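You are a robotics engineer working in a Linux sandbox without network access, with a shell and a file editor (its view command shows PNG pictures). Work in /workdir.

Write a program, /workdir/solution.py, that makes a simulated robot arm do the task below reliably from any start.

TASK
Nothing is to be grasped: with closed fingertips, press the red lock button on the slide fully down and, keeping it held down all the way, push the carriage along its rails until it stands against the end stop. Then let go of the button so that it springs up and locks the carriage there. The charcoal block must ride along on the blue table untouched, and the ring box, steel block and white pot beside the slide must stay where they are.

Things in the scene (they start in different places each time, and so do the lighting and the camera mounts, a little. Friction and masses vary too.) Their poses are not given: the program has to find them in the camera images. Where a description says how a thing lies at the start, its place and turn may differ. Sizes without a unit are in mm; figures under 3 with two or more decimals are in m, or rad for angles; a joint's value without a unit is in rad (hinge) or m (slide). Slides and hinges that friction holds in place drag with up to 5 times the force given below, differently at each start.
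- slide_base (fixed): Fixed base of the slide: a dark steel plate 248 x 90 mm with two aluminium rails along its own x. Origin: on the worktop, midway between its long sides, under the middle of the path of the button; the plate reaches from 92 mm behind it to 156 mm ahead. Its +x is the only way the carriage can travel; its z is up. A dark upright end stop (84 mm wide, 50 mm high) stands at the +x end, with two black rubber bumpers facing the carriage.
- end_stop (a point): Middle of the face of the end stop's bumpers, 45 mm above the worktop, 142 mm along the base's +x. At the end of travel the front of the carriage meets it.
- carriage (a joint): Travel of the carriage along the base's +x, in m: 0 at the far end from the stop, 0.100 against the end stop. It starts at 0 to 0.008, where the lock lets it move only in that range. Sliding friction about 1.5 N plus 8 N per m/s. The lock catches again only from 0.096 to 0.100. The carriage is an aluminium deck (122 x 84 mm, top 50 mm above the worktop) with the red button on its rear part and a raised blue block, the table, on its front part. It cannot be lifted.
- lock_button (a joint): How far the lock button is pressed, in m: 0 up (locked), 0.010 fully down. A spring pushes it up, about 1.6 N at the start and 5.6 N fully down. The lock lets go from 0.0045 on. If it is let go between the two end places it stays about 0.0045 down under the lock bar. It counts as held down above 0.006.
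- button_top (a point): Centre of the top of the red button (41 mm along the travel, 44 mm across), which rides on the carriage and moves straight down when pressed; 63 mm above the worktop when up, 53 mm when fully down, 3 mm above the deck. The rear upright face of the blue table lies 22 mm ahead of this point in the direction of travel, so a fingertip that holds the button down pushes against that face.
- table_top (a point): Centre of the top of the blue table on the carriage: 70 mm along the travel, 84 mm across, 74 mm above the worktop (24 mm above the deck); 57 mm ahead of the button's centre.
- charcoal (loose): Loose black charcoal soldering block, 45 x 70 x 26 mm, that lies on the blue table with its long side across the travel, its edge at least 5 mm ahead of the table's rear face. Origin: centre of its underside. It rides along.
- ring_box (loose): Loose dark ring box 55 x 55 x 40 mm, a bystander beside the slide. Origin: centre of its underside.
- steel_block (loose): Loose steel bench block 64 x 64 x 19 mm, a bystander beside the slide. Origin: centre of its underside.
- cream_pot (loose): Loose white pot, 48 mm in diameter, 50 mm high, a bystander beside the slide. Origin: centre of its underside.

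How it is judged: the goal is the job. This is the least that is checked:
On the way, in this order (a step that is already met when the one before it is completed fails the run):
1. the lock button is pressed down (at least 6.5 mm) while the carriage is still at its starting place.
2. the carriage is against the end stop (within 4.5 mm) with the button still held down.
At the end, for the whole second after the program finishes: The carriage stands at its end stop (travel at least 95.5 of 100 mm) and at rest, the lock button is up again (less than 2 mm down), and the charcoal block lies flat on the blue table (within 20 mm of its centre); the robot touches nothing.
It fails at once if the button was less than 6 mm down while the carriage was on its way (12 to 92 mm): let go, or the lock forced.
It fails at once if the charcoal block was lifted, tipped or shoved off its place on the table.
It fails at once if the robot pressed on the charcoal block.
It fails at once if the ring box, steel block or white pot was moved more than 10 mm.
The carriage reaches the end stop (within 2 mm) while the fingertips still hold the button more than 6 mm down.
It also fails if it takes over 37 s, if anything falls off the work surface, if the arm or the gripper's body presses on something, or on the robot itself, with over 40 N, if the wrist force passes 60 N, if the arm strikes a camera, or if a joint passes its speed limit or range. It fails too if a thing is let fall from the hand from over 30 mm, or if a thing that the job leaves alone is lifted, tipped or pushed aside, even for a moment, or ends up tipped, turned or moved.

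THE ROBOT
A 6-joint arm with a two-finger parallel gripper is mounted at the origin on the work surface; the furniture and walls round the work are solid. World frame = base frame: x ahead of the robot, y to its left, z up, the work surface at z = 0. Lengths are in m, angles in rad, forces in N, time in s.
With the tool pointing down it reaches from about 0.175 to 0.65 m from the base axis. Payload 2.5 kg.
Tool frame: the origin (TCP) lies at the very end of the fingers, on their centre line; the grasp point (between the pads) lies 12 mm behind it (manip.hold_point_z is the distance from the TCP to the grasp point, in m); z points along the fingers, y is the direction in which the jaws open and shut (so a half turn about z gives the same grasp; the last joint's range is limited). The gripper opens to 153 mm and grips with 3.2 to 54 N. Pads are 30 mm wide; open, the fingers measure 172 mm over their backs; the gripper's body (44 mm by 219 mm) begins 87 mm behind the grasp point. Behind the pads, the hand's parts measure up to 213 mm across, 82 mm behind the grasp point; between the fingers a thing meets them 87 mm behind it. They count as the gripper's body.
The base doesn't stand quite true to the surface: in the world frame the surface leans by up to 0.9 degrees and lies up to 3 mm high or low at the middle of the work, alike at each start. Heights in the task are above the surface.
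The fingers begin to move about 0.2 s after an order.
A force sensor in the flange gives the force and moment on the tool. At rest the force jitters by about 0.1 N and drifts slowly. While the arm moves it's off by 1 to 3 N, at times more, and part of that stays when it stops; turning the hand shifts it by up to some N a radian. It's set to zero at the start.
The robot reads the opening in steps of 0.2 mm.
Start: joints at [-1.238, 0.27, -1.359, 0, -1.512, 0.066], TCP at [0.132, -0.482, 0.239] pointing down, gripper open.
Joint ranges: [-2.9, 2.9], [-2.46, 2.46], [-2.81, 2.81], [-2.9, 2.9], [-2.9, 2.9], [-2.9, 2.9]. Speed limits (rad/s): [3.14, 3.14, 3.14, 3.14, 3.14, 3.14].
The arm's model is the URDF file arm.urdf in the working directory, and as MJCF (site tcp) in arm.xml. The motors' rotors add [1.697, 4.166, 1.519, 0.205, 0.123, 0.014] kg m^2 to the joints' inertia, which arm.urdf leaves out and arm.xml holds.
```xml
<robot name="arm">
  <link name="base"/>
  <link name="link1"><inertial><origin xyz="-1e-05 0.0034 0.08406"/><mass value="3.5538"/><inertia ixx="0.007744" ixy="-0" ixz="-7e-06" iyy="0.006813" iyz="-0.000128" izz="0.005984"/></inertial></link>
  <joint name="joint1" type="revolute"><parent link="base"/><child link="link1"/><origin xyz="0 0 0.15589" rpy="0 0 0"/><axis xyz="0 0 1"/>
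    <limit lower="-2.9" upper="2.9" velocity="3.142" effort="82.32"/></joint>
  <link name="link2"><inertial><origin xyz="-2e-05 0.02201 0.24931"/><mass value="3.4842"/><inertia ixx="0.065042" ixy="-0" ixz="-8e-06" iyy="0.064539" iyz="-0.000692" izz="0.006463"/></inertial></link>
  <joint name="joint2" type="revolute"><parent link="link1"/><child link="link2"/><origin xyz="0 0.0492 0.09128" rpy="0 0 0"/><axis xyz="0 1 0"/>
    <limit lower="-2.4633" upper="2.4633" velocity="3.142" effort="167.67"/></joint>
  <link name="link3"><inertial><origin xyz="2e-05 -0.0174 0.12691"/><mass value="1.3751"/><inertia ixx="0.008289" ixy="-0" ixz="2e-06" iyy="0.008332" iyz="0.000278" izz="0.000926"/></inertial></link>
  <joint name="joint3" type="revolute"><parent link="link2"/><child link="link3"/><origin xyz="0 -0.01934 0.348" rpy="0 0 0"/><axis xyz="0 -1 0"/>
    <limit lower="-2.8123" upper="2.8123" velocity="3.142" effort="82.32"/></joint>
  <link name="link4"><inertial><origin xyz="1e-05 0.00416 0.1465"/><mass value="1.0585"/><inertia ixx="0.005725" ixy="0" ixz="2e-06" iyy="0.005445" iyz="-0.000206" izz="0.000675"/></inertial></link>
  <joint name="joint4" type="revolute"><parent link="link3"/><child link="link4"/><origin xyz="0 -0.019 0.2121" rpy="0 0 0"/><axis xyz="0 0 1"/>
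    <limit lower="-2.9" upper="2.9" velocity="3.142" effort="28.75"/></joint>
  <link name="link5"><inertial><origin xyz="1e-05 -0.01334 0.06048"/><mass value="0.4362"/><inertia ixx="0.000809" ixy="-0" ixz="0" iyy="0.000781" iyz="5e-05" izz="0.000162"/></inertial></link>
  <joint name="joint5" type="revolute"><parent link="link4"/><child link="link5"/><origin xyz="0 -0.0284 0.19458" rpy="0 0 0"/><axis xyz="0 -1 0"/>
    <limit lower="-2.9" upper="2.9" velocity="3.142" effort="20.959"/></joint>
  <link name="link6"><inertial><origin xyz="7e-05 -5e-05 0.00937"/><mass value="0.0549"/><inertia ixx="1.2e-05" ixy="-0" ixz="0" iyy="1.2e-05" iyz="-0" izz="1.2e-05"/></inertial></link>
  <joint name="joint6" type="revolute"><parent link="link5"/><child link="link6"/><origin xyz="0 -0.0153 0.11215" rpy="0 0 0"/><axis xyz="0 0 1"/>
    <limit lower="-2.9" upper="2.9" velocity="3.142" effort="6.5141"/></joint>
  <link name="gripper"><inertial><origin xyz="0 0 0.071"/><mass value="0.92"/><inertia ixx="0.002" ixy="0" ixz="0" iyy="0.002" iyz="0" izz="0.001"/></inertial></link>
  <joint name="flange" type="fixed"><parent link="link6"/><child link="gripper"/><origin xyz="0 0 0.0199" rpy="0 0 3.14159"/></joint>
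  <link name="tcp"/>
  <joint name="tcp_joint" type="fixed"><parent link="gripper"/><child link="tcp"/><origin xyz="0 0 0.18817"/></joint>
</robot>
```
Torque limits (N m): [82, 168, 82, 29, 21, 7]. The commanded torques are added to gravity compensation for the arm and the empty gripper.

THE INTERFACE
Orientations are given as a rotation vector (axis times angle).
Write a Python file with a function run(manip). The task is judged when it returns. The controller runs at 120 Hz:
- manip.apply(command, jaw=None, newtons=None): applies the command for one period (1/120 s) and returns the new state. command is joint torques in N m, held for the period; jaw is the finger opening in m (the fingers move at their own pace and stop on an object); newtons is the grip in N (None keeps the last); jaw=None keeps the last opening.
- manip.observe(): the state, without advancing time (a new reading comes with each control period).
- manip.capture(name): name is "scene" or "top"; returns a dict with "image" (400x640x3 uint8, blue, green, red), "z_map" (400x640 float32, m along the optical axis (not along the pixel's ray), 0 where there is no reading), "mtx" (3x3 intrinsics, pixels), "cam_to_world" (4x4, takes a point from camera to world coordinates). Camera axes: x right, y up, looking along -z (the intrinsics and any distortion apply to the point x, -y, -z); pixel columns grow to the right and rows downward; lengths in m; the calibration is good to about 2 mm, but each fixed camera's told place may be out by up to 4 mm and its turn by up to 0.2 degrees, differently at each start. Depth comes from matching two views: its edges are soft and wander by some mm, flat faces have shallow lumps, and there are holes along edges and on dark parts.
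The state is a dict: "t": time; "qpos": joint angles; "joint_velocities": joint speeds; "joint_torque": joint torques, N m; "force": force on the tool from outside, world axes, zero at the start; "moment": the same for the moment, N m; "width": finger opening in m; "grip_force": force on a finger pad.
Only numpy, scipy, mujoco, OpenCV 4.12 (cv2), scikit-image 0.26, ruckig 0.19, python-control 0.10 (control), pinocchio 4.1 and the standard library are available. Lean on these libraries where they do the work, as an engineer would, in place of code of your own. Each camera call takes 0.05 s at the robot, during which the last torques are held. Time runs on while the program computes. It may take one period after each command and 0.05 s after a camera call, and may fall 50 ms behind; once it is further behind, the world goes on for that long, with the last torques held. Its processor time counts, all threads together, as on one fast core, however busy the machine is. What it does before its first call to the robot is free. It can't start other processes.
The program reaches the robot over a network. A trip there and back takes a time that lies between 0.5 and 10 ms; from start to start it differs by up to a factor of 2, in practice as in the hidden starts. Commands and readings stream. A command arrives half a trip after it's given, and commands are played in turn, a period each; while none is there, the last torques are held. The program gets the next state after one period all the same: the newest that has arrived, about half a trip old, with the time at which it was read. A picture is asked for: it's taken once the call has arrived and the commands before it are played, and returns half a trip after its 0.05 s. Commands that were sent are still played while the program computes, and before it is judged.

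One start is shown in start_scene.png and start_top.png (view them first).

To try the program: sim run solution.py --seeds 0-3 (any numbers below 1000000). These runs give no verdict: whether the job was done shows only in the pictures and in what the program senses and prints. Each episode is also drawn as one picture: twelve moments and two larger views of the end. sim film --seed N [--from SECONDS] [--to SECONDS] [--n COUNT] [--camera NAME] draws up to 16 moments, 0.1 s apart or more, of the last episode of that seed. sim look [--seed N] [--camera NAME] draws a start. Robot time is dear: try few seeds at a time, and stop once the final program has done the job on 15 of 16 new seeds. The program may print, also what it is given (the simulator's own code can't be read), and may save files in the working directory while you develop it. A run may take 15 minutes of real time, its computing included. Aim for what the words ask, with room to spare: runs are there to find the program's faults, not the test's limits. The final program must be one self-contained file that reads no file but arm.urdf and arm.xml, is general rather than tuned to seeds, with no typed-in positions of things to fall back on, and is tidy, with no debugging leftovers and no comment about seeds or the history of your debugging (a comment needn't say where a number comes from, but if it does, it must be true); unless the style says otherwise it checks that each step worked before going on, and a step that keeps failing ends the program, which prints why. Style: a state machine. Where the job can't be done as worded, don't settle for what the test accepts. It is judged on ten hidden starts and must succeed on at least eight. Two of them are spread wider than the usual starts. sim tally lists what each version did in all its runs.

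View /workdir/start_scene.png

View /workdir/start_top.png

```bash
cd /workdir; ls -la; cat arm.xml; sim --help; sim run --help; sim look --help; nproc
```

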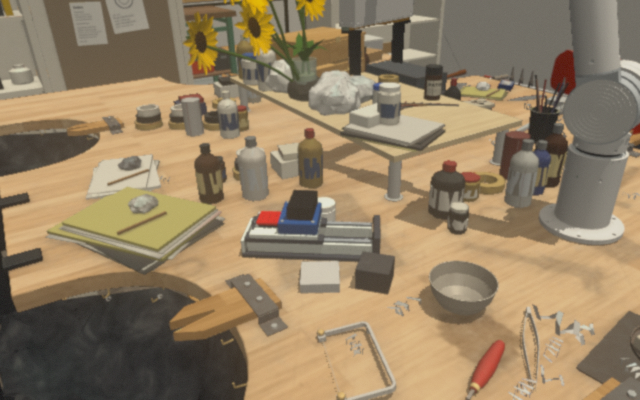

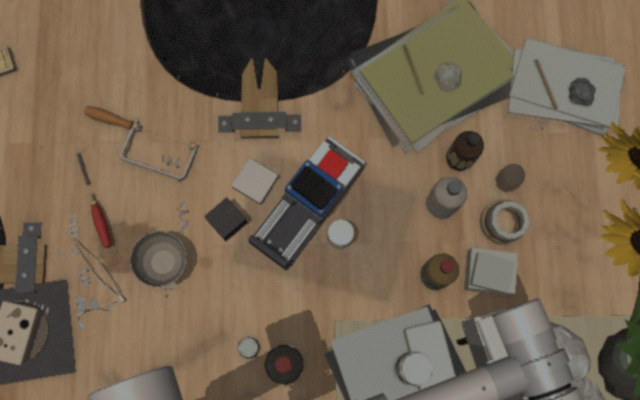

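```text
total 740
drwxr-xr-x  3 agent agent   4096 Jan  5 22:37 .
drwxr-xr-x 23 root  root    4096 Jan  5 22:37 ..
-rw-r--r--  1 agent agent   3029 Jan  1  1970 arm.urdf
-rw-r--r--  1 agent agent   2066 Jan  1  1970 arm.xml
drwxr-xr-x  2 agent agent   4096 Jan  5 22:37 pics
-rw-r--r--  1 agent agent 366833 Jan  1  1970 start_scene.png
-rw-r--r--  1 agent agent 365317 Jan  1  1970 start_top.png
<mujoco model="arm">
  <compiler angle="radian" eulerseq="XYZ"/>
  <worldbody>
    <body name="link1" pos="0 0 0.15589" euler="0 0 0">
      <joint name="joint1" axis="0 0 1" range="-2.9 2.9" armature="1.7"/>
      <inertial pos="-1e-05 0.0034 0.08406" mass="3.5538" fullinertia="0.007744 0.006813 0.005984 -0 -7e-06 -0.000128"/>
      <body name="link2" pos="0 0.0492 0.09128" euler="0 0 0">
        <joint name="joint2" axis="0 1 0" range="-2.4633 2.4633" armature="4.17"/>
        <inertial pos="-2e-05 0.02201 0.24931" mass="3.4842" fullinertia="0.065042 0.064539 0.006463 -0 -8e-06 -0.000692"/>
        <body name="link3" pos="0 -0.01934 0.348" euler="0 0 0">
          <joint name="joint3" axis="0 -1 0" range="-2.8123 2.8123" armature="1.52"/>
          <inertial pos="2e-05 -0.0174 0.12691" mass="1.3751" fullinertia="0.008289 0.008332 0.000926 -0 2e-06 0.000278"/>
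          <body name="link4" pos="0 -0.019 0.2121" euler="0 0 0">
            <joint name="joint4" axis="0 0 1" range="-2.9 2.9" armature="0.205"/>
            <inertial pos="1e-05 0.00416 0.1465" mass="1.0585" fullinertia="0.005725 0.005445 0.000675 0 2e-06 -0.000206"/>
            <body name="link5" pos="0 -0.0284 0.19458" euler="0 0 0">
              <joint name="joint5" axis="0 -1 0" range="-2.9 2.9" armature="0.123"/>
              <inertial pos="1e-05 -0.01334 0.06048" mass="0.4362" fullinertia="0.000809 0.000781 0.000162 -0 0 5e-05"/>
              <body name="link6" pos="0 -0.0153 0.11215" euler="0 0 0">
                <joint name="joint6" axis="0 0 1" range="-2.9 2.9" armature="0.0139"/>
                <inertial pos="7e-05 -5e-05 0.00937" mass="0.0549" fullinertia="1.2e-05 1.2e-05 1.2e-05 -0 0 -0"/>
                <body name="gripper" pos="0 0 0.0199" euler="0 0 3.14159">
                  <inertial pos="0 0 0.071" mass="0.92" diaginertia="0.002 0.002 0.001"/>
                  <site name="tcp" pos="0 0 0.18817"/>
                </body>
              </body>
            </body>
          </body>
        </body>
      </body>
    </body>
  </worldbody>
</mujoco>usage: sim [-h] {run,look,film,tally} ...

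positional arguments:
  {run,look,film,tally}

options:
  -h, --help            show this help message and exit
usage: sim run [-h] [--seeds SEEDS] [--film] program

positional arguments:
  program

options:
  -h, --help     show this help message and exit
  --seeds SEEDS
  --film
usage: sim look [-h] [--seed SEED] [--camera CAMERA]

options:
  -h, --help       show this help message and exit
  --seed SEED
  --camera CAMERA
4
```

```bash
cd /workdir; mkdir -p data; cat > grab.py <<'E'
import numpy as np, os, pickle
def run(manip):
    d={'s':manip.observe()}
    for n in ['top','scene']:
        d[n]=[manip.capture(n) for _ in range(2)]
    d['s2']=manip.observe()
    k=hash(d['top'][0]['cam_to_world'].tobytes())%100000
    pickle.dump(d,open(f'/workdir/data/g{k}.pkl','wb'))
    print(k,d['s'],d['s2'],manip.hold_point_z, [a for a in dir(manip) if a[0]!='_'])
    for n in ['top','scene']: print(d[n][0]['mtx'],d[n][0]['cam_to_world'],d[n][0].keys())
E
time sim run grab.py --seeds 0-5; ls data pics
```

```text
seed 0: ran (1.51 s)
  peaks (forces smoothed over 0.04 s; joint_speed as a share of its limit): {'wrist_N': 0.04, 'joint_speed': 0.0}
  printed:
    2012 {'t': 0.0, 'qpos': array([-1.23829598e+00,  2.70861824e-01, -1.35974199e+00,  7.47257845e-05,
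           -1.51220856e+00,  6.56828852e-02]), 'joint_velocities': array([ 1.02175111e-03, -5.90301124e-04, -2.06307479e-03, -8.55042445e-04,
           -1.69879932e-03, -6.59978567e-05]), 'joint_torque': array([-1.34021710e-01, -1.67522879e+01,  1.10914934e+01, -6.07999833e-01,
           -4.86621114e-03,  1.59507033e-02]), 'force': array([0., 0., 0.]), 'moment': array([-2.95309417e-05, -4.15509784e-04,  2.51346190e-04]), 'grip_force': 0.0, 'width': 0.15268400000000001} {'t': 0.2083, 'qpos': array([-1.23828759e+00,  2.70878248e-01, -1.35975920e+00,  7.98785685e-05,
           -1.51220758e+00,  6.56935928e-02]), 'joint_velocities': array([-3.39903672e-04,  6.59647232e-04,  6.15222904e-05,  1.94751273e-03,
            1.30926026e-04, -3.04765575e-04]), 'joint_torque': array([-1.75281474e-01, -1.68819305e+01,  1.10330999e+01, -6.04308900e-01,
            7.86717822e-02, -1.44322144e-02]), 'force': array([-0.01441365,  0.02609891,  0.0258796 ]), 'moment': array([-0.00104888,  0.00315489,  0.00390914]), 'grip_force': 0.0, 'width': 0.15268400000000001} 0.0115 ['IKError', 'apply', 'capture', 'hold_point_z', 'observe']
    [[742.10588956   0.         314.77685929]
     [  0.         742.10588956 203.12691313]
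     [  0.           0.           1.        ]] [[-0.00275888  0.97454099 -0.22419243  0.16109281]
     [-0.99999268 -0.00328303 -0.00196524 -0.21152575]
     [-0.00265124  0.22418537  0.97454291  1.35183399]
     [ 0.          0.          0.          1.        ]] dict_keys(['image', 'z_map', 'mtx', 'cam_to_world'])
    [[490.76878004   0.         320.66119402]
     [  0.         490.76878004 202.32117226]
     [  0.           0.           1.        ]] [[-0.83181521 -0.28201691  0.47806895  0.86112652]
     [ 0.55450666 -0.38402729  0.73827191  0.43496276]
     [-0.02461364  0.87919822  0.47581999  0.50240909]
     [ 0.          0.          0.          1.        ]] dict_keys(['image', 'z_map', 'mtx', 'cam_to_world'])
seed 1: ran (1.51 s)
  peaks (forces smoothed over 0.04 s; joint_speed as a share of its limit): {'wrist_N': 0.04, 'joint_speed': 0.0}
  printed:
    23963 {'t': 0.0, 'qpos': array([-1.23828801e+00,  2.70869124e-01, -1.35975310e+00,  6.67971288e-05,
           -1.51220631e+00,  6.57039540e-02]), 'joint_velocities': array([-3.83078693e-04,  4.00005909e-04, -1.76344882e-03, -9.40997399e-05,
            2.21040350e-03,  1.70657474e-03]), 'joint_torque': array([ -0.12539064, -16.80447995,  11.11119254,  -0.60208903,
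             0.0391158 ,   0.03709447]), 'force': array([0., 0., 0.]), 'moment': array([0.00481599, 0.00321048, 0.00181472]), 'grip_force': 0.0, 'width': 0.15268400000000001} {'t': 0.2083, 'qpos': array([-1.23829455e+00,  2.70867797e-01, -1.35975611e+00,  6.92756762e-05,
           -1.51221181e+00,  6.57085964e-02]), 'joint_velocities': array([ 0.00135189, -0.00067801,  0.00067849,  0.00051911, -0.00040993,
           -0.00146909]), 'joint_torque': array([ -0.09649015, -16.79648469,  11.09766825,  -0.57145106,
            -0.04163436,   0.05992622]), 'force': array([-0.0891544 ,  0.0158243 , -0.06509613]), 'moment': array([-0.00070179, -0.00295667, -0.00086127]), 'grip_force': 0.0, 'width': 0.15268400000000001} 0.0115 ['IKError', 'apply', 'capture', 'hold_point_z', 'observe']
    [[742.10588956   0.         314.77685929]
     [  0.         742.10588956 203.12691313]
     [  0.           0.           1.        ]] [[-1.90660990e-02  9.79588097e-01 -2.00109081e-01  1.63368864e-01]
     [-9.99818150e-01 -1.86027084e-02  4.19591219e-03 -2.22960083e-01]
     [ 3.87694766e-04  2.00152691e-01  9.79764640e-01  1.34891447e+00]
     [ 0.00000000e+00  0.00000000e+00  0.00000000e+00  1.00000000e+00]] dict_keys(['image', 'z_map', 'mtx', 'cam_to_world'])
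    [[490.76878004   0.         320.66119402]
     [  0.         490.76878004 202.32117226]
     [  0.           0.           1.        ]] [[-0.85041361 -0.26665266  0.45353397  0.87639003]
     [ 0.52607147 -0.41992938  0.73953237  0.45274529]
     [-0.00674603  0.86749967  0.49739201  0.50720051]
     [ 0.          0.          0.          1.        ]] dict_keys(['image', 'z_map', 'mtx', 'cam_to_world'])
seed 2: ran (1.51 s)
  peaks (forces smoothed over 0.04 s; joint_speed as a share of its limit): {'wrist_N': 0.04, 'joint_speed': 0.0}
  printed:
    24771 {'t': 0.0, 'qpos': array([-1.23827729e+00,  2.70869397e-01, -1.35974797e+00,  7.39829919e-05,
           -1.51221497e+00,  6.57103444e-02]), 'joint_velocities': array([-0.00063641, -0.00086836,  0.00126318,  0.00072342,  0.00122605,
           -0.00155977]), 'joint_torque': array([-1.33878727e-01, -1.68395640e+01,  1.10899380e+01, -6.08793286e-01,
           -1.25469767e-03, -2.86401472e-02]), 'force': array([0., 0., 0.]), 'moment': array([-7.39309822e-05,  6.99658807e-04,  5.27608125e-04]), 'grip_force': 0.0, 'width': 0.15268400000000001} {'t': 0.2083, 'qpos': array([-1.23829181e+00,  2.70878676e-01, -1.35975172e+00,  6.60509962e-05,
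           -1.51220667e+00,  6.57021603e-02]), 'joint_velocities': array([-0.00013182, -0.00043417,  0.00150255,  0.00051695,  0.00045218,
            0.00189956]), 'joint_torque': array([ -0.14070911, -16.86691188,  11.09010278,  -0.50868198,
             0.01728029,  -0.06098881]), 'force': array([-0.00961923, -0.03526017, -0.04350349]), 'moment': array([-0.0011913 , -0.00225084,  0.00223861]), 'grip_force': 0.0, 'width': 0.15268400000000001} 0.0115 ['IKError', 'apply', 'capture', 'hold_point_z', 'observe']
    [[742.10588956   0.         314.77685929]
     [  0.         742.10588956 203.12691313]
     [  0.           0.           1.        ]] [[-0.02416475  0.97562987 -0.21808812  0.14764759]
     [-0.99964111 -0.02610456 -0.00601732 -0.22963078]
     [-0.01156377  0.21786444  0.97591053  1.37538239]
     [ 0.          0.          0.          1.        ]] dict_keys(['image', 'z_map', 'mtx', 'cam_to_world'])
    [[490.76878004   0.         320.66119402]
     [  0.         490.76878004 202.32117226]
     [  0.           0.           1.        ]] [[-8.50143965e-01 -2.60329653e-01  4.57693905e-01  8.57007105e-01]
     [ 5.26549712e-01 -4.21635881e-01  7.38219875e-01  4.33010558e-01]
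     [ 7.99648755e-04  8.68591766e-01  4.95527703e-01  5.12939936e-01]
     [ 0.00000000e+00  0.00000000e+00  0.00000000e+00  1.00000000e+00]] dict_keys(['image', 'z_map', 'mtx', 'cam_to_world'])
seed 3: ran (1.51 s)
  peaks (forces smoothed over 0.04 s; joint_speed as a share of its limit): {'wrist_N': 0.04, 'joint_speed': 0.0}
  printed:
    28262 {'t': 0.0, 'qpos': array([-1.23828502e+00,  2.70867964e-01, -1.35975593e+00,  7.30777836e-05,
           -1.51219559e+00,  6.56997570e-02]), 'joint_velocities': array([-0.00097097,  0.00105691,  0.00019364,  0.00112781, -0.00040622,
           -0.0010827 ]), 'joint_torque': array([-1.67191147e-01, -1.68985087e+01,  1.10809713e+01, -5.64140067e-01,
            1.75271414e-02, -5.67761693e-03]), 'force': array([0., 0., 0.]), 'moment': array([-0.00379137,  0.00059383,  0.00289025]), 'grip_force': 0.0, 'width': 0.15268400000000001} {'t': 0.2083, 'qpos': array([-1.23828809e+00,  2.70871647e-01, -1.35974910e+00,  6.83501241e-05,
           -1.51220380e+00,  6.57033879e-02]), 'joint_velocities': array([-5.97726251e-05,  5.76325438e-04, -7.82202201e-05, -1.16968658e-04,
            3.77550662e-05,  1.26276399e-03]), 'joint_torque': array([-1.58374179e-01, -1.68729081e+01,  1.10679877e+01, -5.75779652e-01,
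            7.29379502e-03,  1.51531594e-02]), 'force': array([-0.14186967,  0.02580141,  0.11625295]), 'moment': array([-0.0002964 ,  0.00432632, -0.00200949]), 'grip_force': 0.0, 'width': 0.15268400000000001} 0.0115 ['IKError', 'apply', 'capture', 'hold_point_z', 'observe']
    [[742.10588956   0.         314.77685929]
     [  0.         742.10588956 203.12691313]
     [  0.           0.           1.        ]] [[ 0.01897853  0.97816688 -0.20695257  0.16317212]
     [-0.99981261  0.01777739 -0.00766223 -0.23016367]
     [-0.00381586  0.2070592   0.97832097  1.37085921]
     [ 0.          0.          0.          1.        ]] dict_keys(['image', 'z_map', 'mtx', 'cam_to_world'])
    [[490.76878004   0.         320.66119402]
     [  0.         490.76878004 202.32117226]
     [  0.           0.           1.        ]] [[-0.84318887 -0.25346435  0.47411851  0.86587154]
     [ 0.53748286 -0.41716199  0.73286291  0.44421885]
     [ 0.0120296   0.87277242  0.48797909  0.51718277]
     [ 0.          0.          0.          1.        ]] dict_keys(['image', 'z_map', 'mtx', 'cam_to_world'])
seed 4: ran (1.51 s)
  peaks (forces smoothed over 0.04 s; joint_speed as a share of its limit): {'wrist_N': 0.04, 'joint_speed': 0.0}
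  printed:
    28778 {'t': 0.0, 'qpos': array([-1.23828614e+00,  2.70869460e-01, -1.35975022e+00,  7.94647124e-05,
           -1.51220465e+00,  6.56992140e-02]), 'joint_velocities': array([-0.00021615,  0.00052295, -0.00060651, -0.00091635, -0.00094254,
            0.00041724]), 'joint_torque': array([ -0.14081994, -16.87044558,  11.08079302,  -0.59300957,
            -0.03684956,  -0.02175008]), 'force': array([0., 0., 0.]), 'moment': array([ 0.00067256, -0.00125791,  0.00588639]), 'grip_force': 0.0, 'width': 0.15268400000000001} {'t': 0.2083, 'qpos': array([-1.23829130e+00,  2.70875300e-01, -1.35976248e+00,  6.39195304e-05,
           -1.51221504e+00,  6.56958968e-02]), 'joint_velocities': array([ 0.0003696 ,  0.00099069, -0.00113956, -0.00047425,  0.00099234,
           -0.00011609]), 'joint_torque': array([-1.84746856e-01, -1.68615859e+01,  1.10122259e+01, -5.56151546e-01,
            1.31764524e-03, -1.88698819e-02]), 'force': array([0.1071322 , 0.18496147, 0.02253996]), 'moment': array([-0.00358431,  0.00282169, -0.00110709]), 'grip_force': 0.0, 'width': 0.15268400000000001} 0.0115 ['IKError', 'apply', 'capture', 'hold_point_z', 'observe']
    [[742.10588956   0.         314.77685929]
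     [  0.         742.10588956 203.12691313]
     [  0.           0.           1.        ]] [[-0.06979207  0.9716847  -0.22573857  0.16517159]
     [-0.99750627 -0.07036028  0.0055375  -0.22445324]
     [-0.01050232  0.22556212  0.97417218  1.34639674]
     [ 0.          0.          0.          1.        ]] dict_keys(['image', 'z_map', 'mtx', 'cam_to_world'])
    [[490.76878004   0.         320.66119402]
     [  0.         490.76878004 202.32117226]
     [  0.           0.           1.        ]] [[-8.55267632e-01 -2.59833549e-01  4.48334478e-01  8.72484784e-01]
     [ 5.18186435e-01 -4.29370412e-01  7.39678219e-01  4.55596805e-01]
     [ 3.08343183e-04  8.64943684e-01  5.01868836e-01  5.27042668e-01]
     [ 0.00000000e+00  0.00000000e+00  0.00000000e+00  1.00000000e+00]] dict_keys(['image', 'z_map', 'mtx', 'cam_to_world'])
seed 5: ran (1.51 s)
  peaks (forces smoothed over 0.04 s; joint_speed as a share of its limit): {'wrist_N': 0.04, 'joint_speed': 0.0}
  printed:
    30507 {'t': 0.0, 'qpos': array([-1.23828442e+00,  2.70861014e-01, -1.35975229e+00,  6.09307344e-05,
           -1.51220313e+00,  6.56892054e-02]), 'joint_velocities': array([ 5.57900916e-04,  2.18589188e-03, -1.01908944e-03, -1.82273396e-03,
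            6.21210174e-04, -9.79390485e-05]), 'joint_torque': array([ -0.13688301, -16.94339318,  11.04092741,  -0.57466478,
            -0.04753204,   0.01856015]), 'force': array([0., 0., 0.]), 'moment': array([-0.00566501, -0.00199245, -0.0004833 ]), 'grip_force': 0.0, 'width': 0.15268400000000001} {'t': 0.2083, 'qpos': array([-1.23829488e+00,  2.70868130e-01, -1.35975095e+00,  6.76055648e-05,
           -1.51220912e+00,  6.57107872e-02]), 'joint_velocities': array([ 0.00056678, -0.00040628, -0.0015051 , -0.00021714,  0.000818  ,
            0.00048766]), 'joint_torque': array([-1.94520264e-01, -1.68022321e+01,  1.10594720e+01, -6.13987521e-01,
            1.72125756e-02,  8.93343053e-03]), 'force': array([-0.13933192, -0.05312118,  0.13790911]), 'moment': array([-0.00166514, -0.00279597, -0.00146709]), 'grip_force': 0.0, 'width': 0.15268400000000001} 0.0115 ['IKError', 'apply', 'capture', 'hold_point_z', 'observe']
    [[742.10588956   0.         314.77685929]
     [  0.         742.10588956 203.12691313]
     [  0.           0.           1.        ]] [[-3.46699297e-02  9.72452988e-01 -2.30506359e-01  1.38697619e-01]
     [-9.99367738e-01 -3.55530768e-02  3.22392122e-04 -2.24019558e-01]
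     [-7.88169910e-03  2.30371796e-01  9.73070765e-01  1.37558118e+00]
     [ 0.00000000e+00  0.00000000e+00  0.00000000e+00  1.00000000e+00]] dict_keys(['image', 'z_map', 'mtx', 'cam_to_world'])
    [[490.76878004   0.         320.66119402]
     [  0.         490.76878004 202.32117226]
     [  0.           0.           1.        ]] [[-0.85632306 -0.25515864  0.44900432  0.86705521]
     [ 0.51611191 -0.39180535  0.76165416  0.46134987]
     [-0.01842034  0.8839585   0.46720238  0.50466378]
     [ 0.          0.          0.          1.        ]] dict_keys(['image', 'z_map', 'mtx', 'cam_to_world'])
6 run
data:
g2012.pkl
g23963.pkl
g24771.pkl
g28262.pkl
g28778.pkl
g30507.pkl

pics:

real	0m13.274s
user	0m0.026s
sys	0m0.004s
```

```bash
cd /workdir; cat > viz.py <<'E'
import pickle,glob,cv2,numpy as np
fs=sorted(glob.glob('data/g*.pkl'))
D=[pickle.load(open(f,'rb')) for f in fs]
for n in ['top','scene']:
    im=[d[n][0]['image'] for d in D]
    cv2.imwrite(f'data/{n}.png',np.vstack([np.hstack(im[i:i+2]) for i in (0,2,4)]))
def cloud(c):
    K=c['mtx'];z=c['z_map'];v,u=np.indices(z.shape)
    p=np.stack([(u-K[0,2])/K[0,0]*z,-(v-K[1,2])/K[1,1]*z,-z],-1)
    return p@c['cam_to_world'][:3,:3].T+c['cam_to_world'][:3,3]
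im=[]
for d in D:
    P=cloud(d['top'][0]);h=cv2.applyColorMap(np.clip(P[...,2]/0.3*255+10,0,255).astype('u1'),cv2.COLORMAP_TURBO);h[d['top'][0]['z_map']==0]=0;im.append(h)
cv2.imwrite('data/h.png',np.vstack([np.hstack(im[i:i+2]) for i in (0,2,4)]))
E
python3 viz.py
```

View /workdir/data/top.png

View /workdir/data/scene.png

View /workdir/data/h.png

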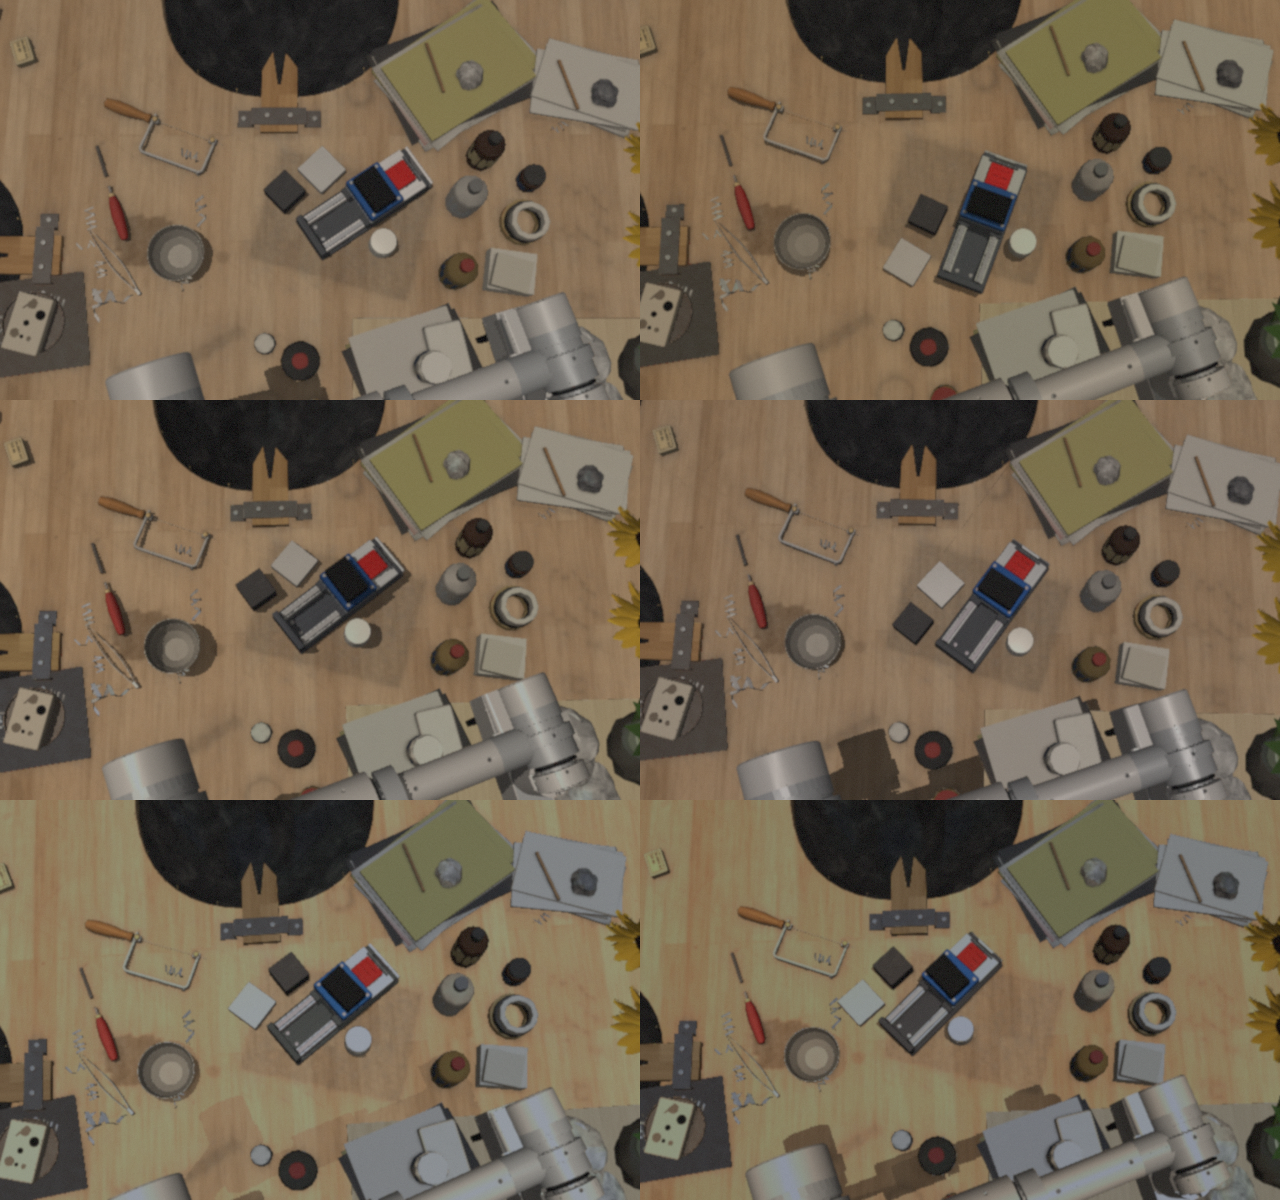

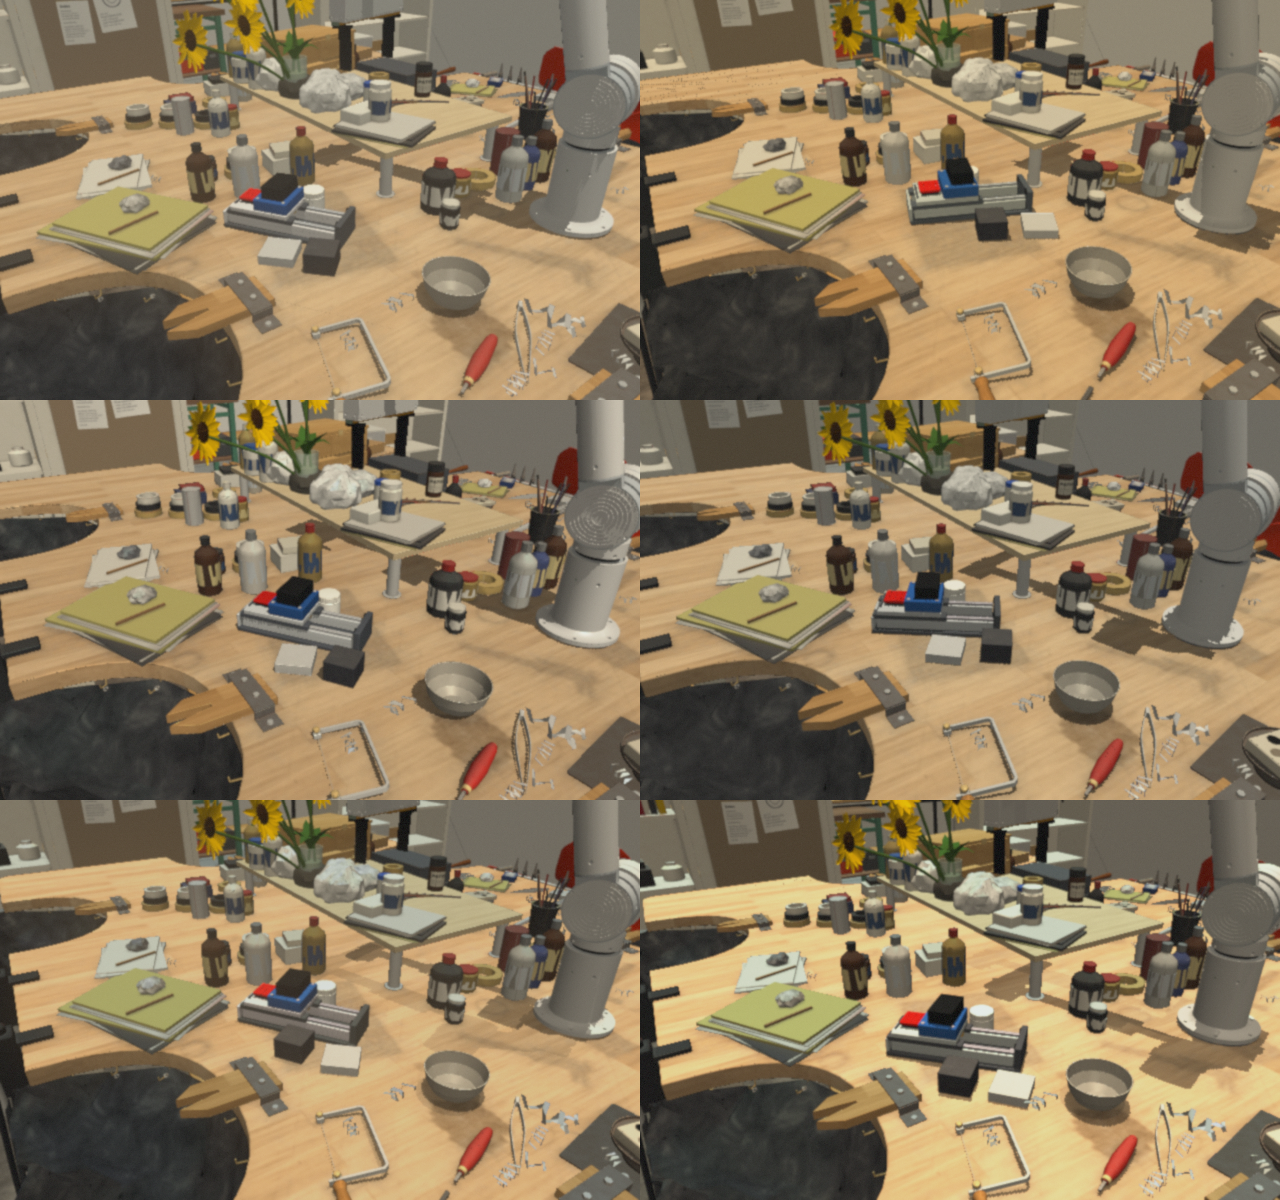

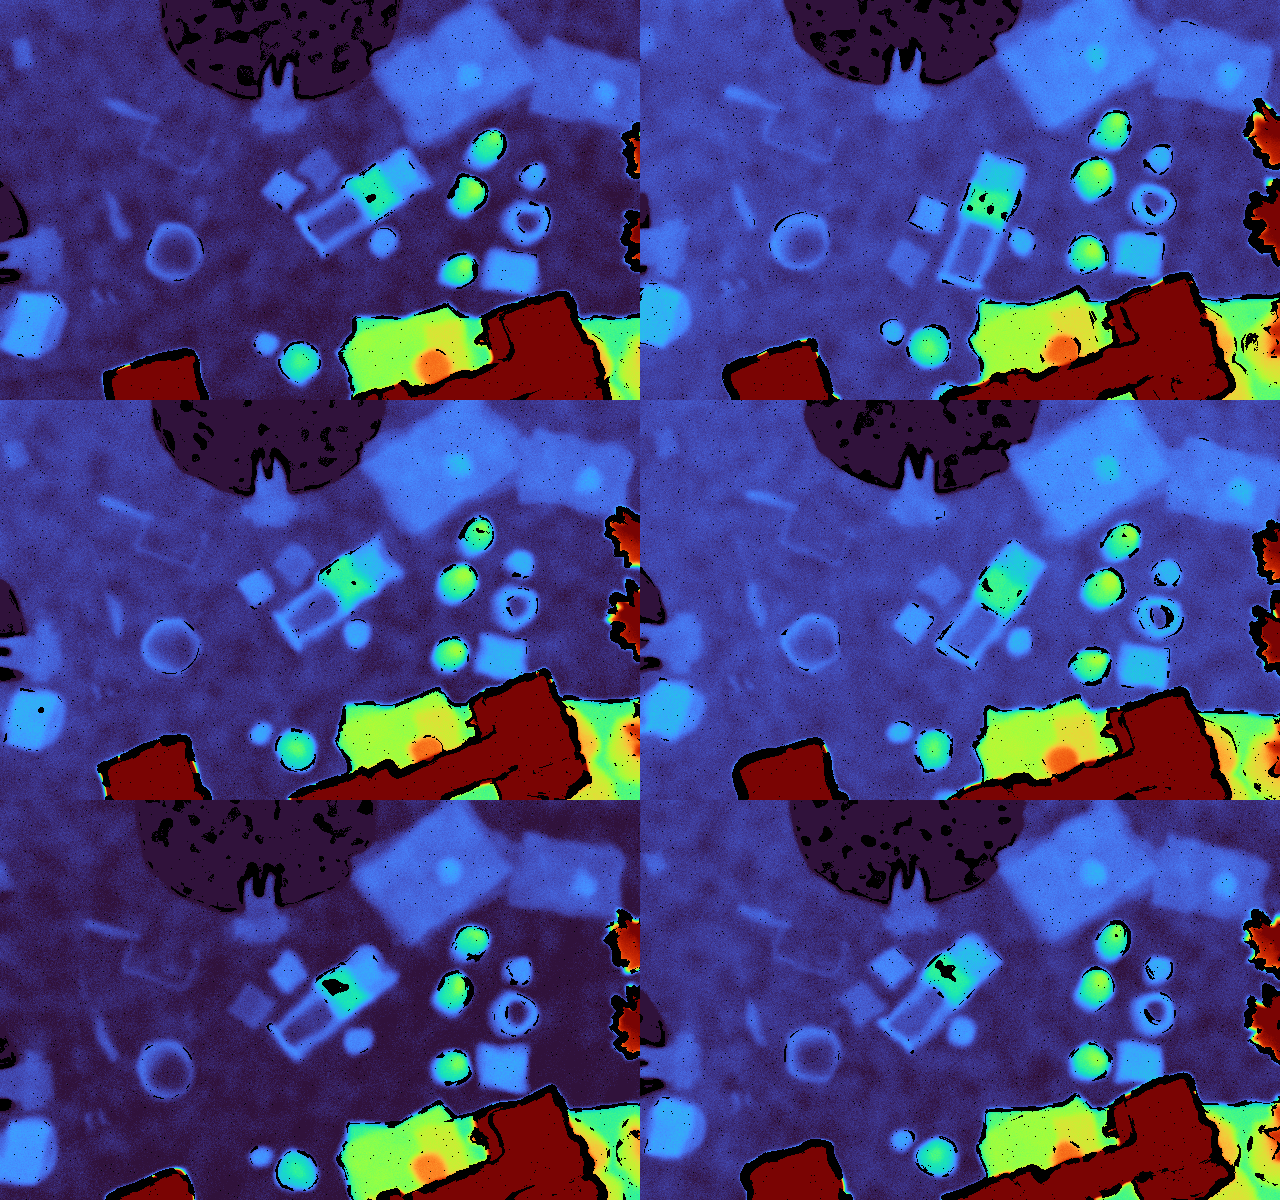

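```bash
cd /workdir; cat > viz2.py <<'E'
exec(open('viz.py').read().split("im=[]")[0])
ims=[];ims2=[]
for d in D:
  for n in ['top','scene']:
    c=d[n][0];P=cloud(c);I=c['image'].astype(float)
    b,g,r=I.transpose(2,0,1)
    red=(r>2.2*g)&(r>2.2*b)&(r>60)&(P[...,2]>0.04)&(P[...,2]<0.085)&(P[...,0]>0.3)&(P[...,0]<0.65)&(P[...,1]<0)&(P[...,1]>-.6)
    k,l,st,ce=cv2.connectedComponentsWithStats(red.astype('u1'))
    i=1+st[1:,4].argmax();p=np.median(P[l==i],0)
    m=(np.linalg.norm(P[...,:2]-p[:2],axis=-1)<0.25)&(abs(P[...,2])<0.02)&(c['z_map']>0)
    Q=P[m];A=np.c_[Q[:,:2]-p[:2],np.ones(len(Q))];w=np.ones(len(Q),bool)
    for _ in range(6):
        co=np.linalg.lstsq(A[w],Q[w,2],rcond=None)[0];e=Q[:,2]-A@co;w=abs(e)<2*e[w].std()+.0005
    print(n,p.round(4),np.hypot(*p[:2]).round(3),st[i,4],co.round(4),e[w].std().round(4),I[l==i].mean(0).round(), np.abs(d[n][0]['z_map']-d[n][1]['z_map'])[m].mean())
    u,v=ce[i].astype(int)
    if n=='top': ims.append(cv2.resize(c['image'][v-40:v+125,u-120:u+45],None,fx=3.5,fy=3.5,interpolation=cv2.INTER_CUBIC))
    else: ims2.append(cv2.resize(c['image'][v-45:v+65,u-40:u+125],None,fx=3.5,fy=3.5,interpolation=cv2.INTER_CUBIC))
cv2.imwrite('data/z.png',np.vstack([np.hstack(ims[:3]),np.hstack(ims[3:]),np.hstack(ims2[:3])]))
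cv2.imwrite('data/z2.png',cv2.resize(D[4]['scene'][0]['image'][0:140,270:470],None,fx=5,fy=5,interpolation=cv2.INTER_CUBIC))
E
python3 viz2.py; sim look --seed 0 --camera foo; sim film --help
```

View /workdir/data/z.png

View /workdir/data/z2.png

```text
top [ 0.5113 -0.3636  0.0574] 0.627 477 [ 0.0104  0.0062 -0.003 ] 0.0038 [ 36.  39. 143.] 0.015443638
scene [ 0.512  -0.3634  0.0586] 0.628 136 [ 0.0046  0.0047 -0.0014] 0.0051 [ 49.  58. 195.] 0.017679337
top [ 0.4737 -0.3074  0.0683] 0.565 489 [0.007  0.0053 0.006 ] 0.0034 [ 36.  40. 145.] 0.015811065
scene [ 0.4821 -0.3059  0.0525] 0.571 225 [ 0.002   0.0042 -0.0075] 0.002 [ 30.  40. 196.] 0.012360985
top [ 0.5126 -0.3289  0.061 ] 0.609 460 [0.0094 0.0052 0.0007] 0.0038 [ 32.  34. 131.] 0.014941053
scene [ 0.516  -0.3224  0.0528] 0.608 170 [ 0.0137  0.0174 -0.0058] 0.0076 [ 28.  33. 171.] 0.020891776
top [ 0.5117 -0.3365  0.0705] 0.612 454 [0.0073 0.0003 0.0087] 0.0034 [ 37.  39. 136.] 0.013728454
scene [ 0.5184 -0.3274  0.0591] 0.613 246 [ 0.0027 -0.0073  0.0003] 0.0039 [ 31.  37. 176.] 0.013570246
top [ 0.5176 -0.3296  0.051 ] 0.614 458 [ 0.0089  0.0124 -0.0075] 0.0038 [ 40.  43. 141.] 0.016039979
scene [ 0.5248 -0.3276  0.0617] 0.619 148 [0.0148 0.0069 0.002 ] 0.0035 [ 43.  54. 200.] 0.017050402
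top [ 0.5367 -0.2591  0.0632] 0.596 435 [ 0.0115  0.0056 -0.0002] 0.0036 [ 36.  40. 133.] 0.013254561
scene [ 0.5519 -0.2553  0.0626] 0.608 246 [0.0143 0.0087 0.0031] 0.0065 [ 32.  41. 207.] 0.010893292
usage: sim film [-h] [--seed SEED] [--from START] [--to STOP] [--n N]
                [--camera CAMERA]

options:
  -h, --help       show this help message and exit
  --seed SEED
  --from START
  --to STOP
  --n N
  --camera CAMERA
refused: cameras: scene, top
```

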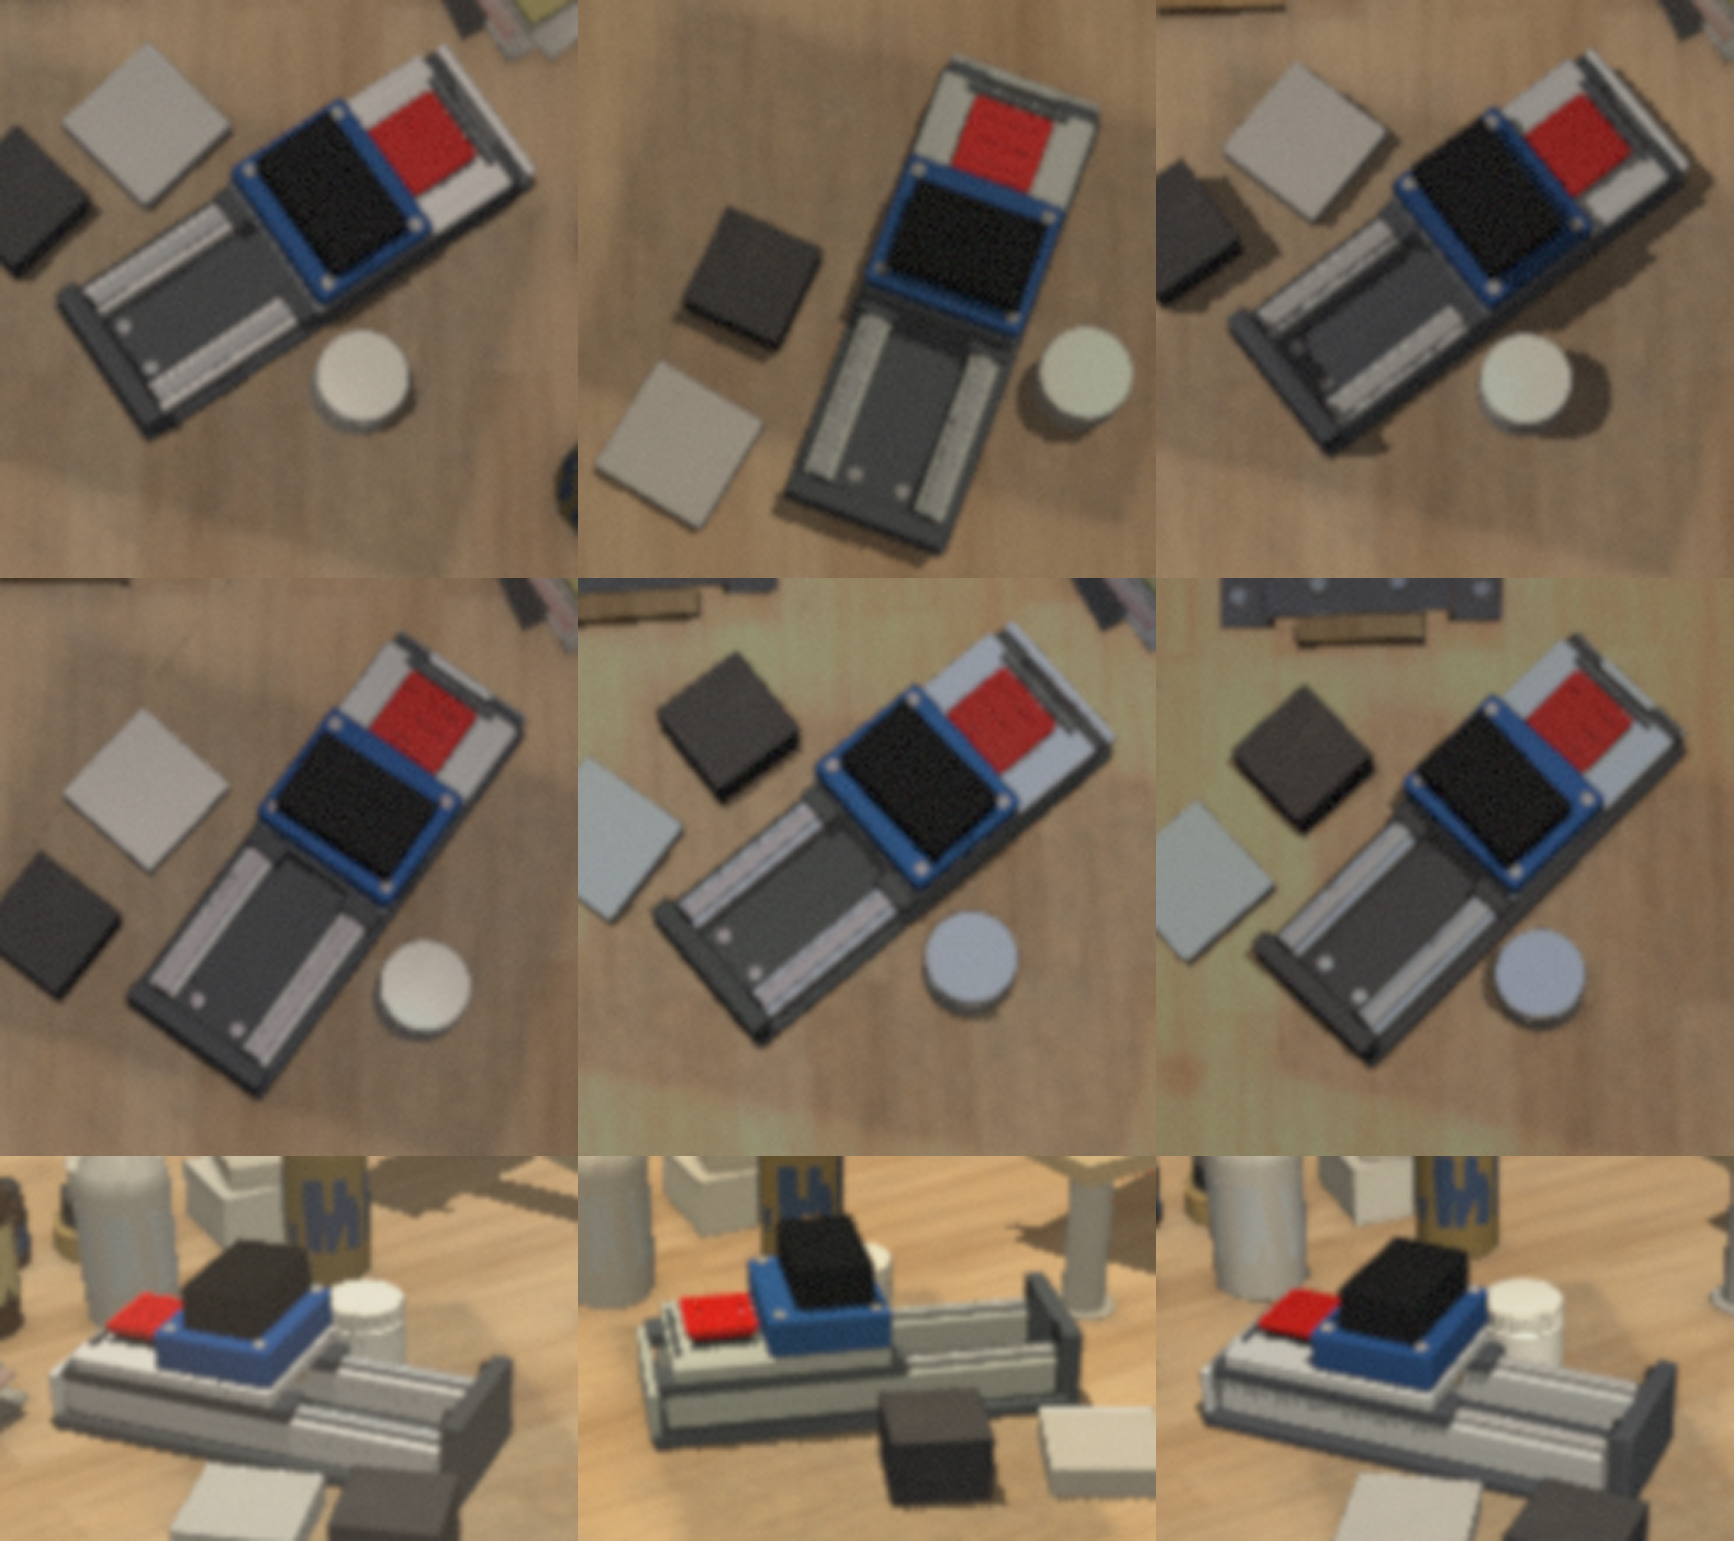

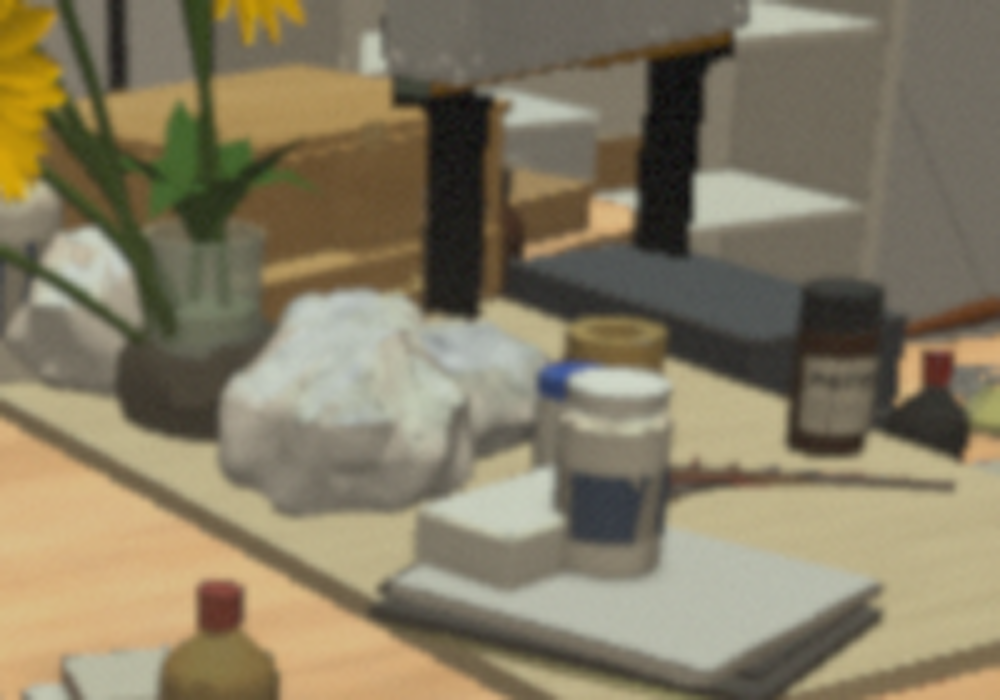

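```bash
cd /workdir; cat > viz3.py <<'E'
exec(open('viz.py').read().split("im=[]")[0])
H=np.full((900,900),-0.02)
for d in D[:1]+D[5:]:
  for n in ['top','scene']:
    c=d[n][0];P=cloud(c)[c['z_map']>0]
    r=((0.8-P[:,0])*1000).astype(int);q=((0.1-P[:,1])*1000).astype(int);m=(r>=0)&(r<900)&(q>=0)&(q<900)
    np.maximum.at(H,(r[m],q[m]),P[m,2])
H=cv2.dilate(H,np.ones((2,2)))
im=cv2.applyColorMap(np.clip(H/0.5*255+10,0,255).astype('u1'),cv2.COLORMAP_TURBO)
for k in range(0,900,100):
    cv2.line(im,(k,0),(k,900),(90,90,90));cv2.line(im,(0,k),(900,k),(90,90,90))
    cv2.putText(im,f'y{0.1-k/1000:.1f}',(k,12),0,.4,(255,255,255));cv2.putText(im,f'x{0.8-k/1000:.1f}',(0,k),0,.4,(255,255,255))
M=cv2.dilate(H,np.ones((61,61)));done=[]
for r,q in zip(*np.where((H==M)&(H>0.08))):
    if all(abs(r-a)+abs(q-b)>10 for a,b in done): done.append((r,q));cv2.putText(im,f'{H[r,q]:.3f}',(q,r),0,.45,(255,255,255))
cv2.imwrite('data/H.png',im)
E
python3 viz3.py
```

View /workdir/data/H.png

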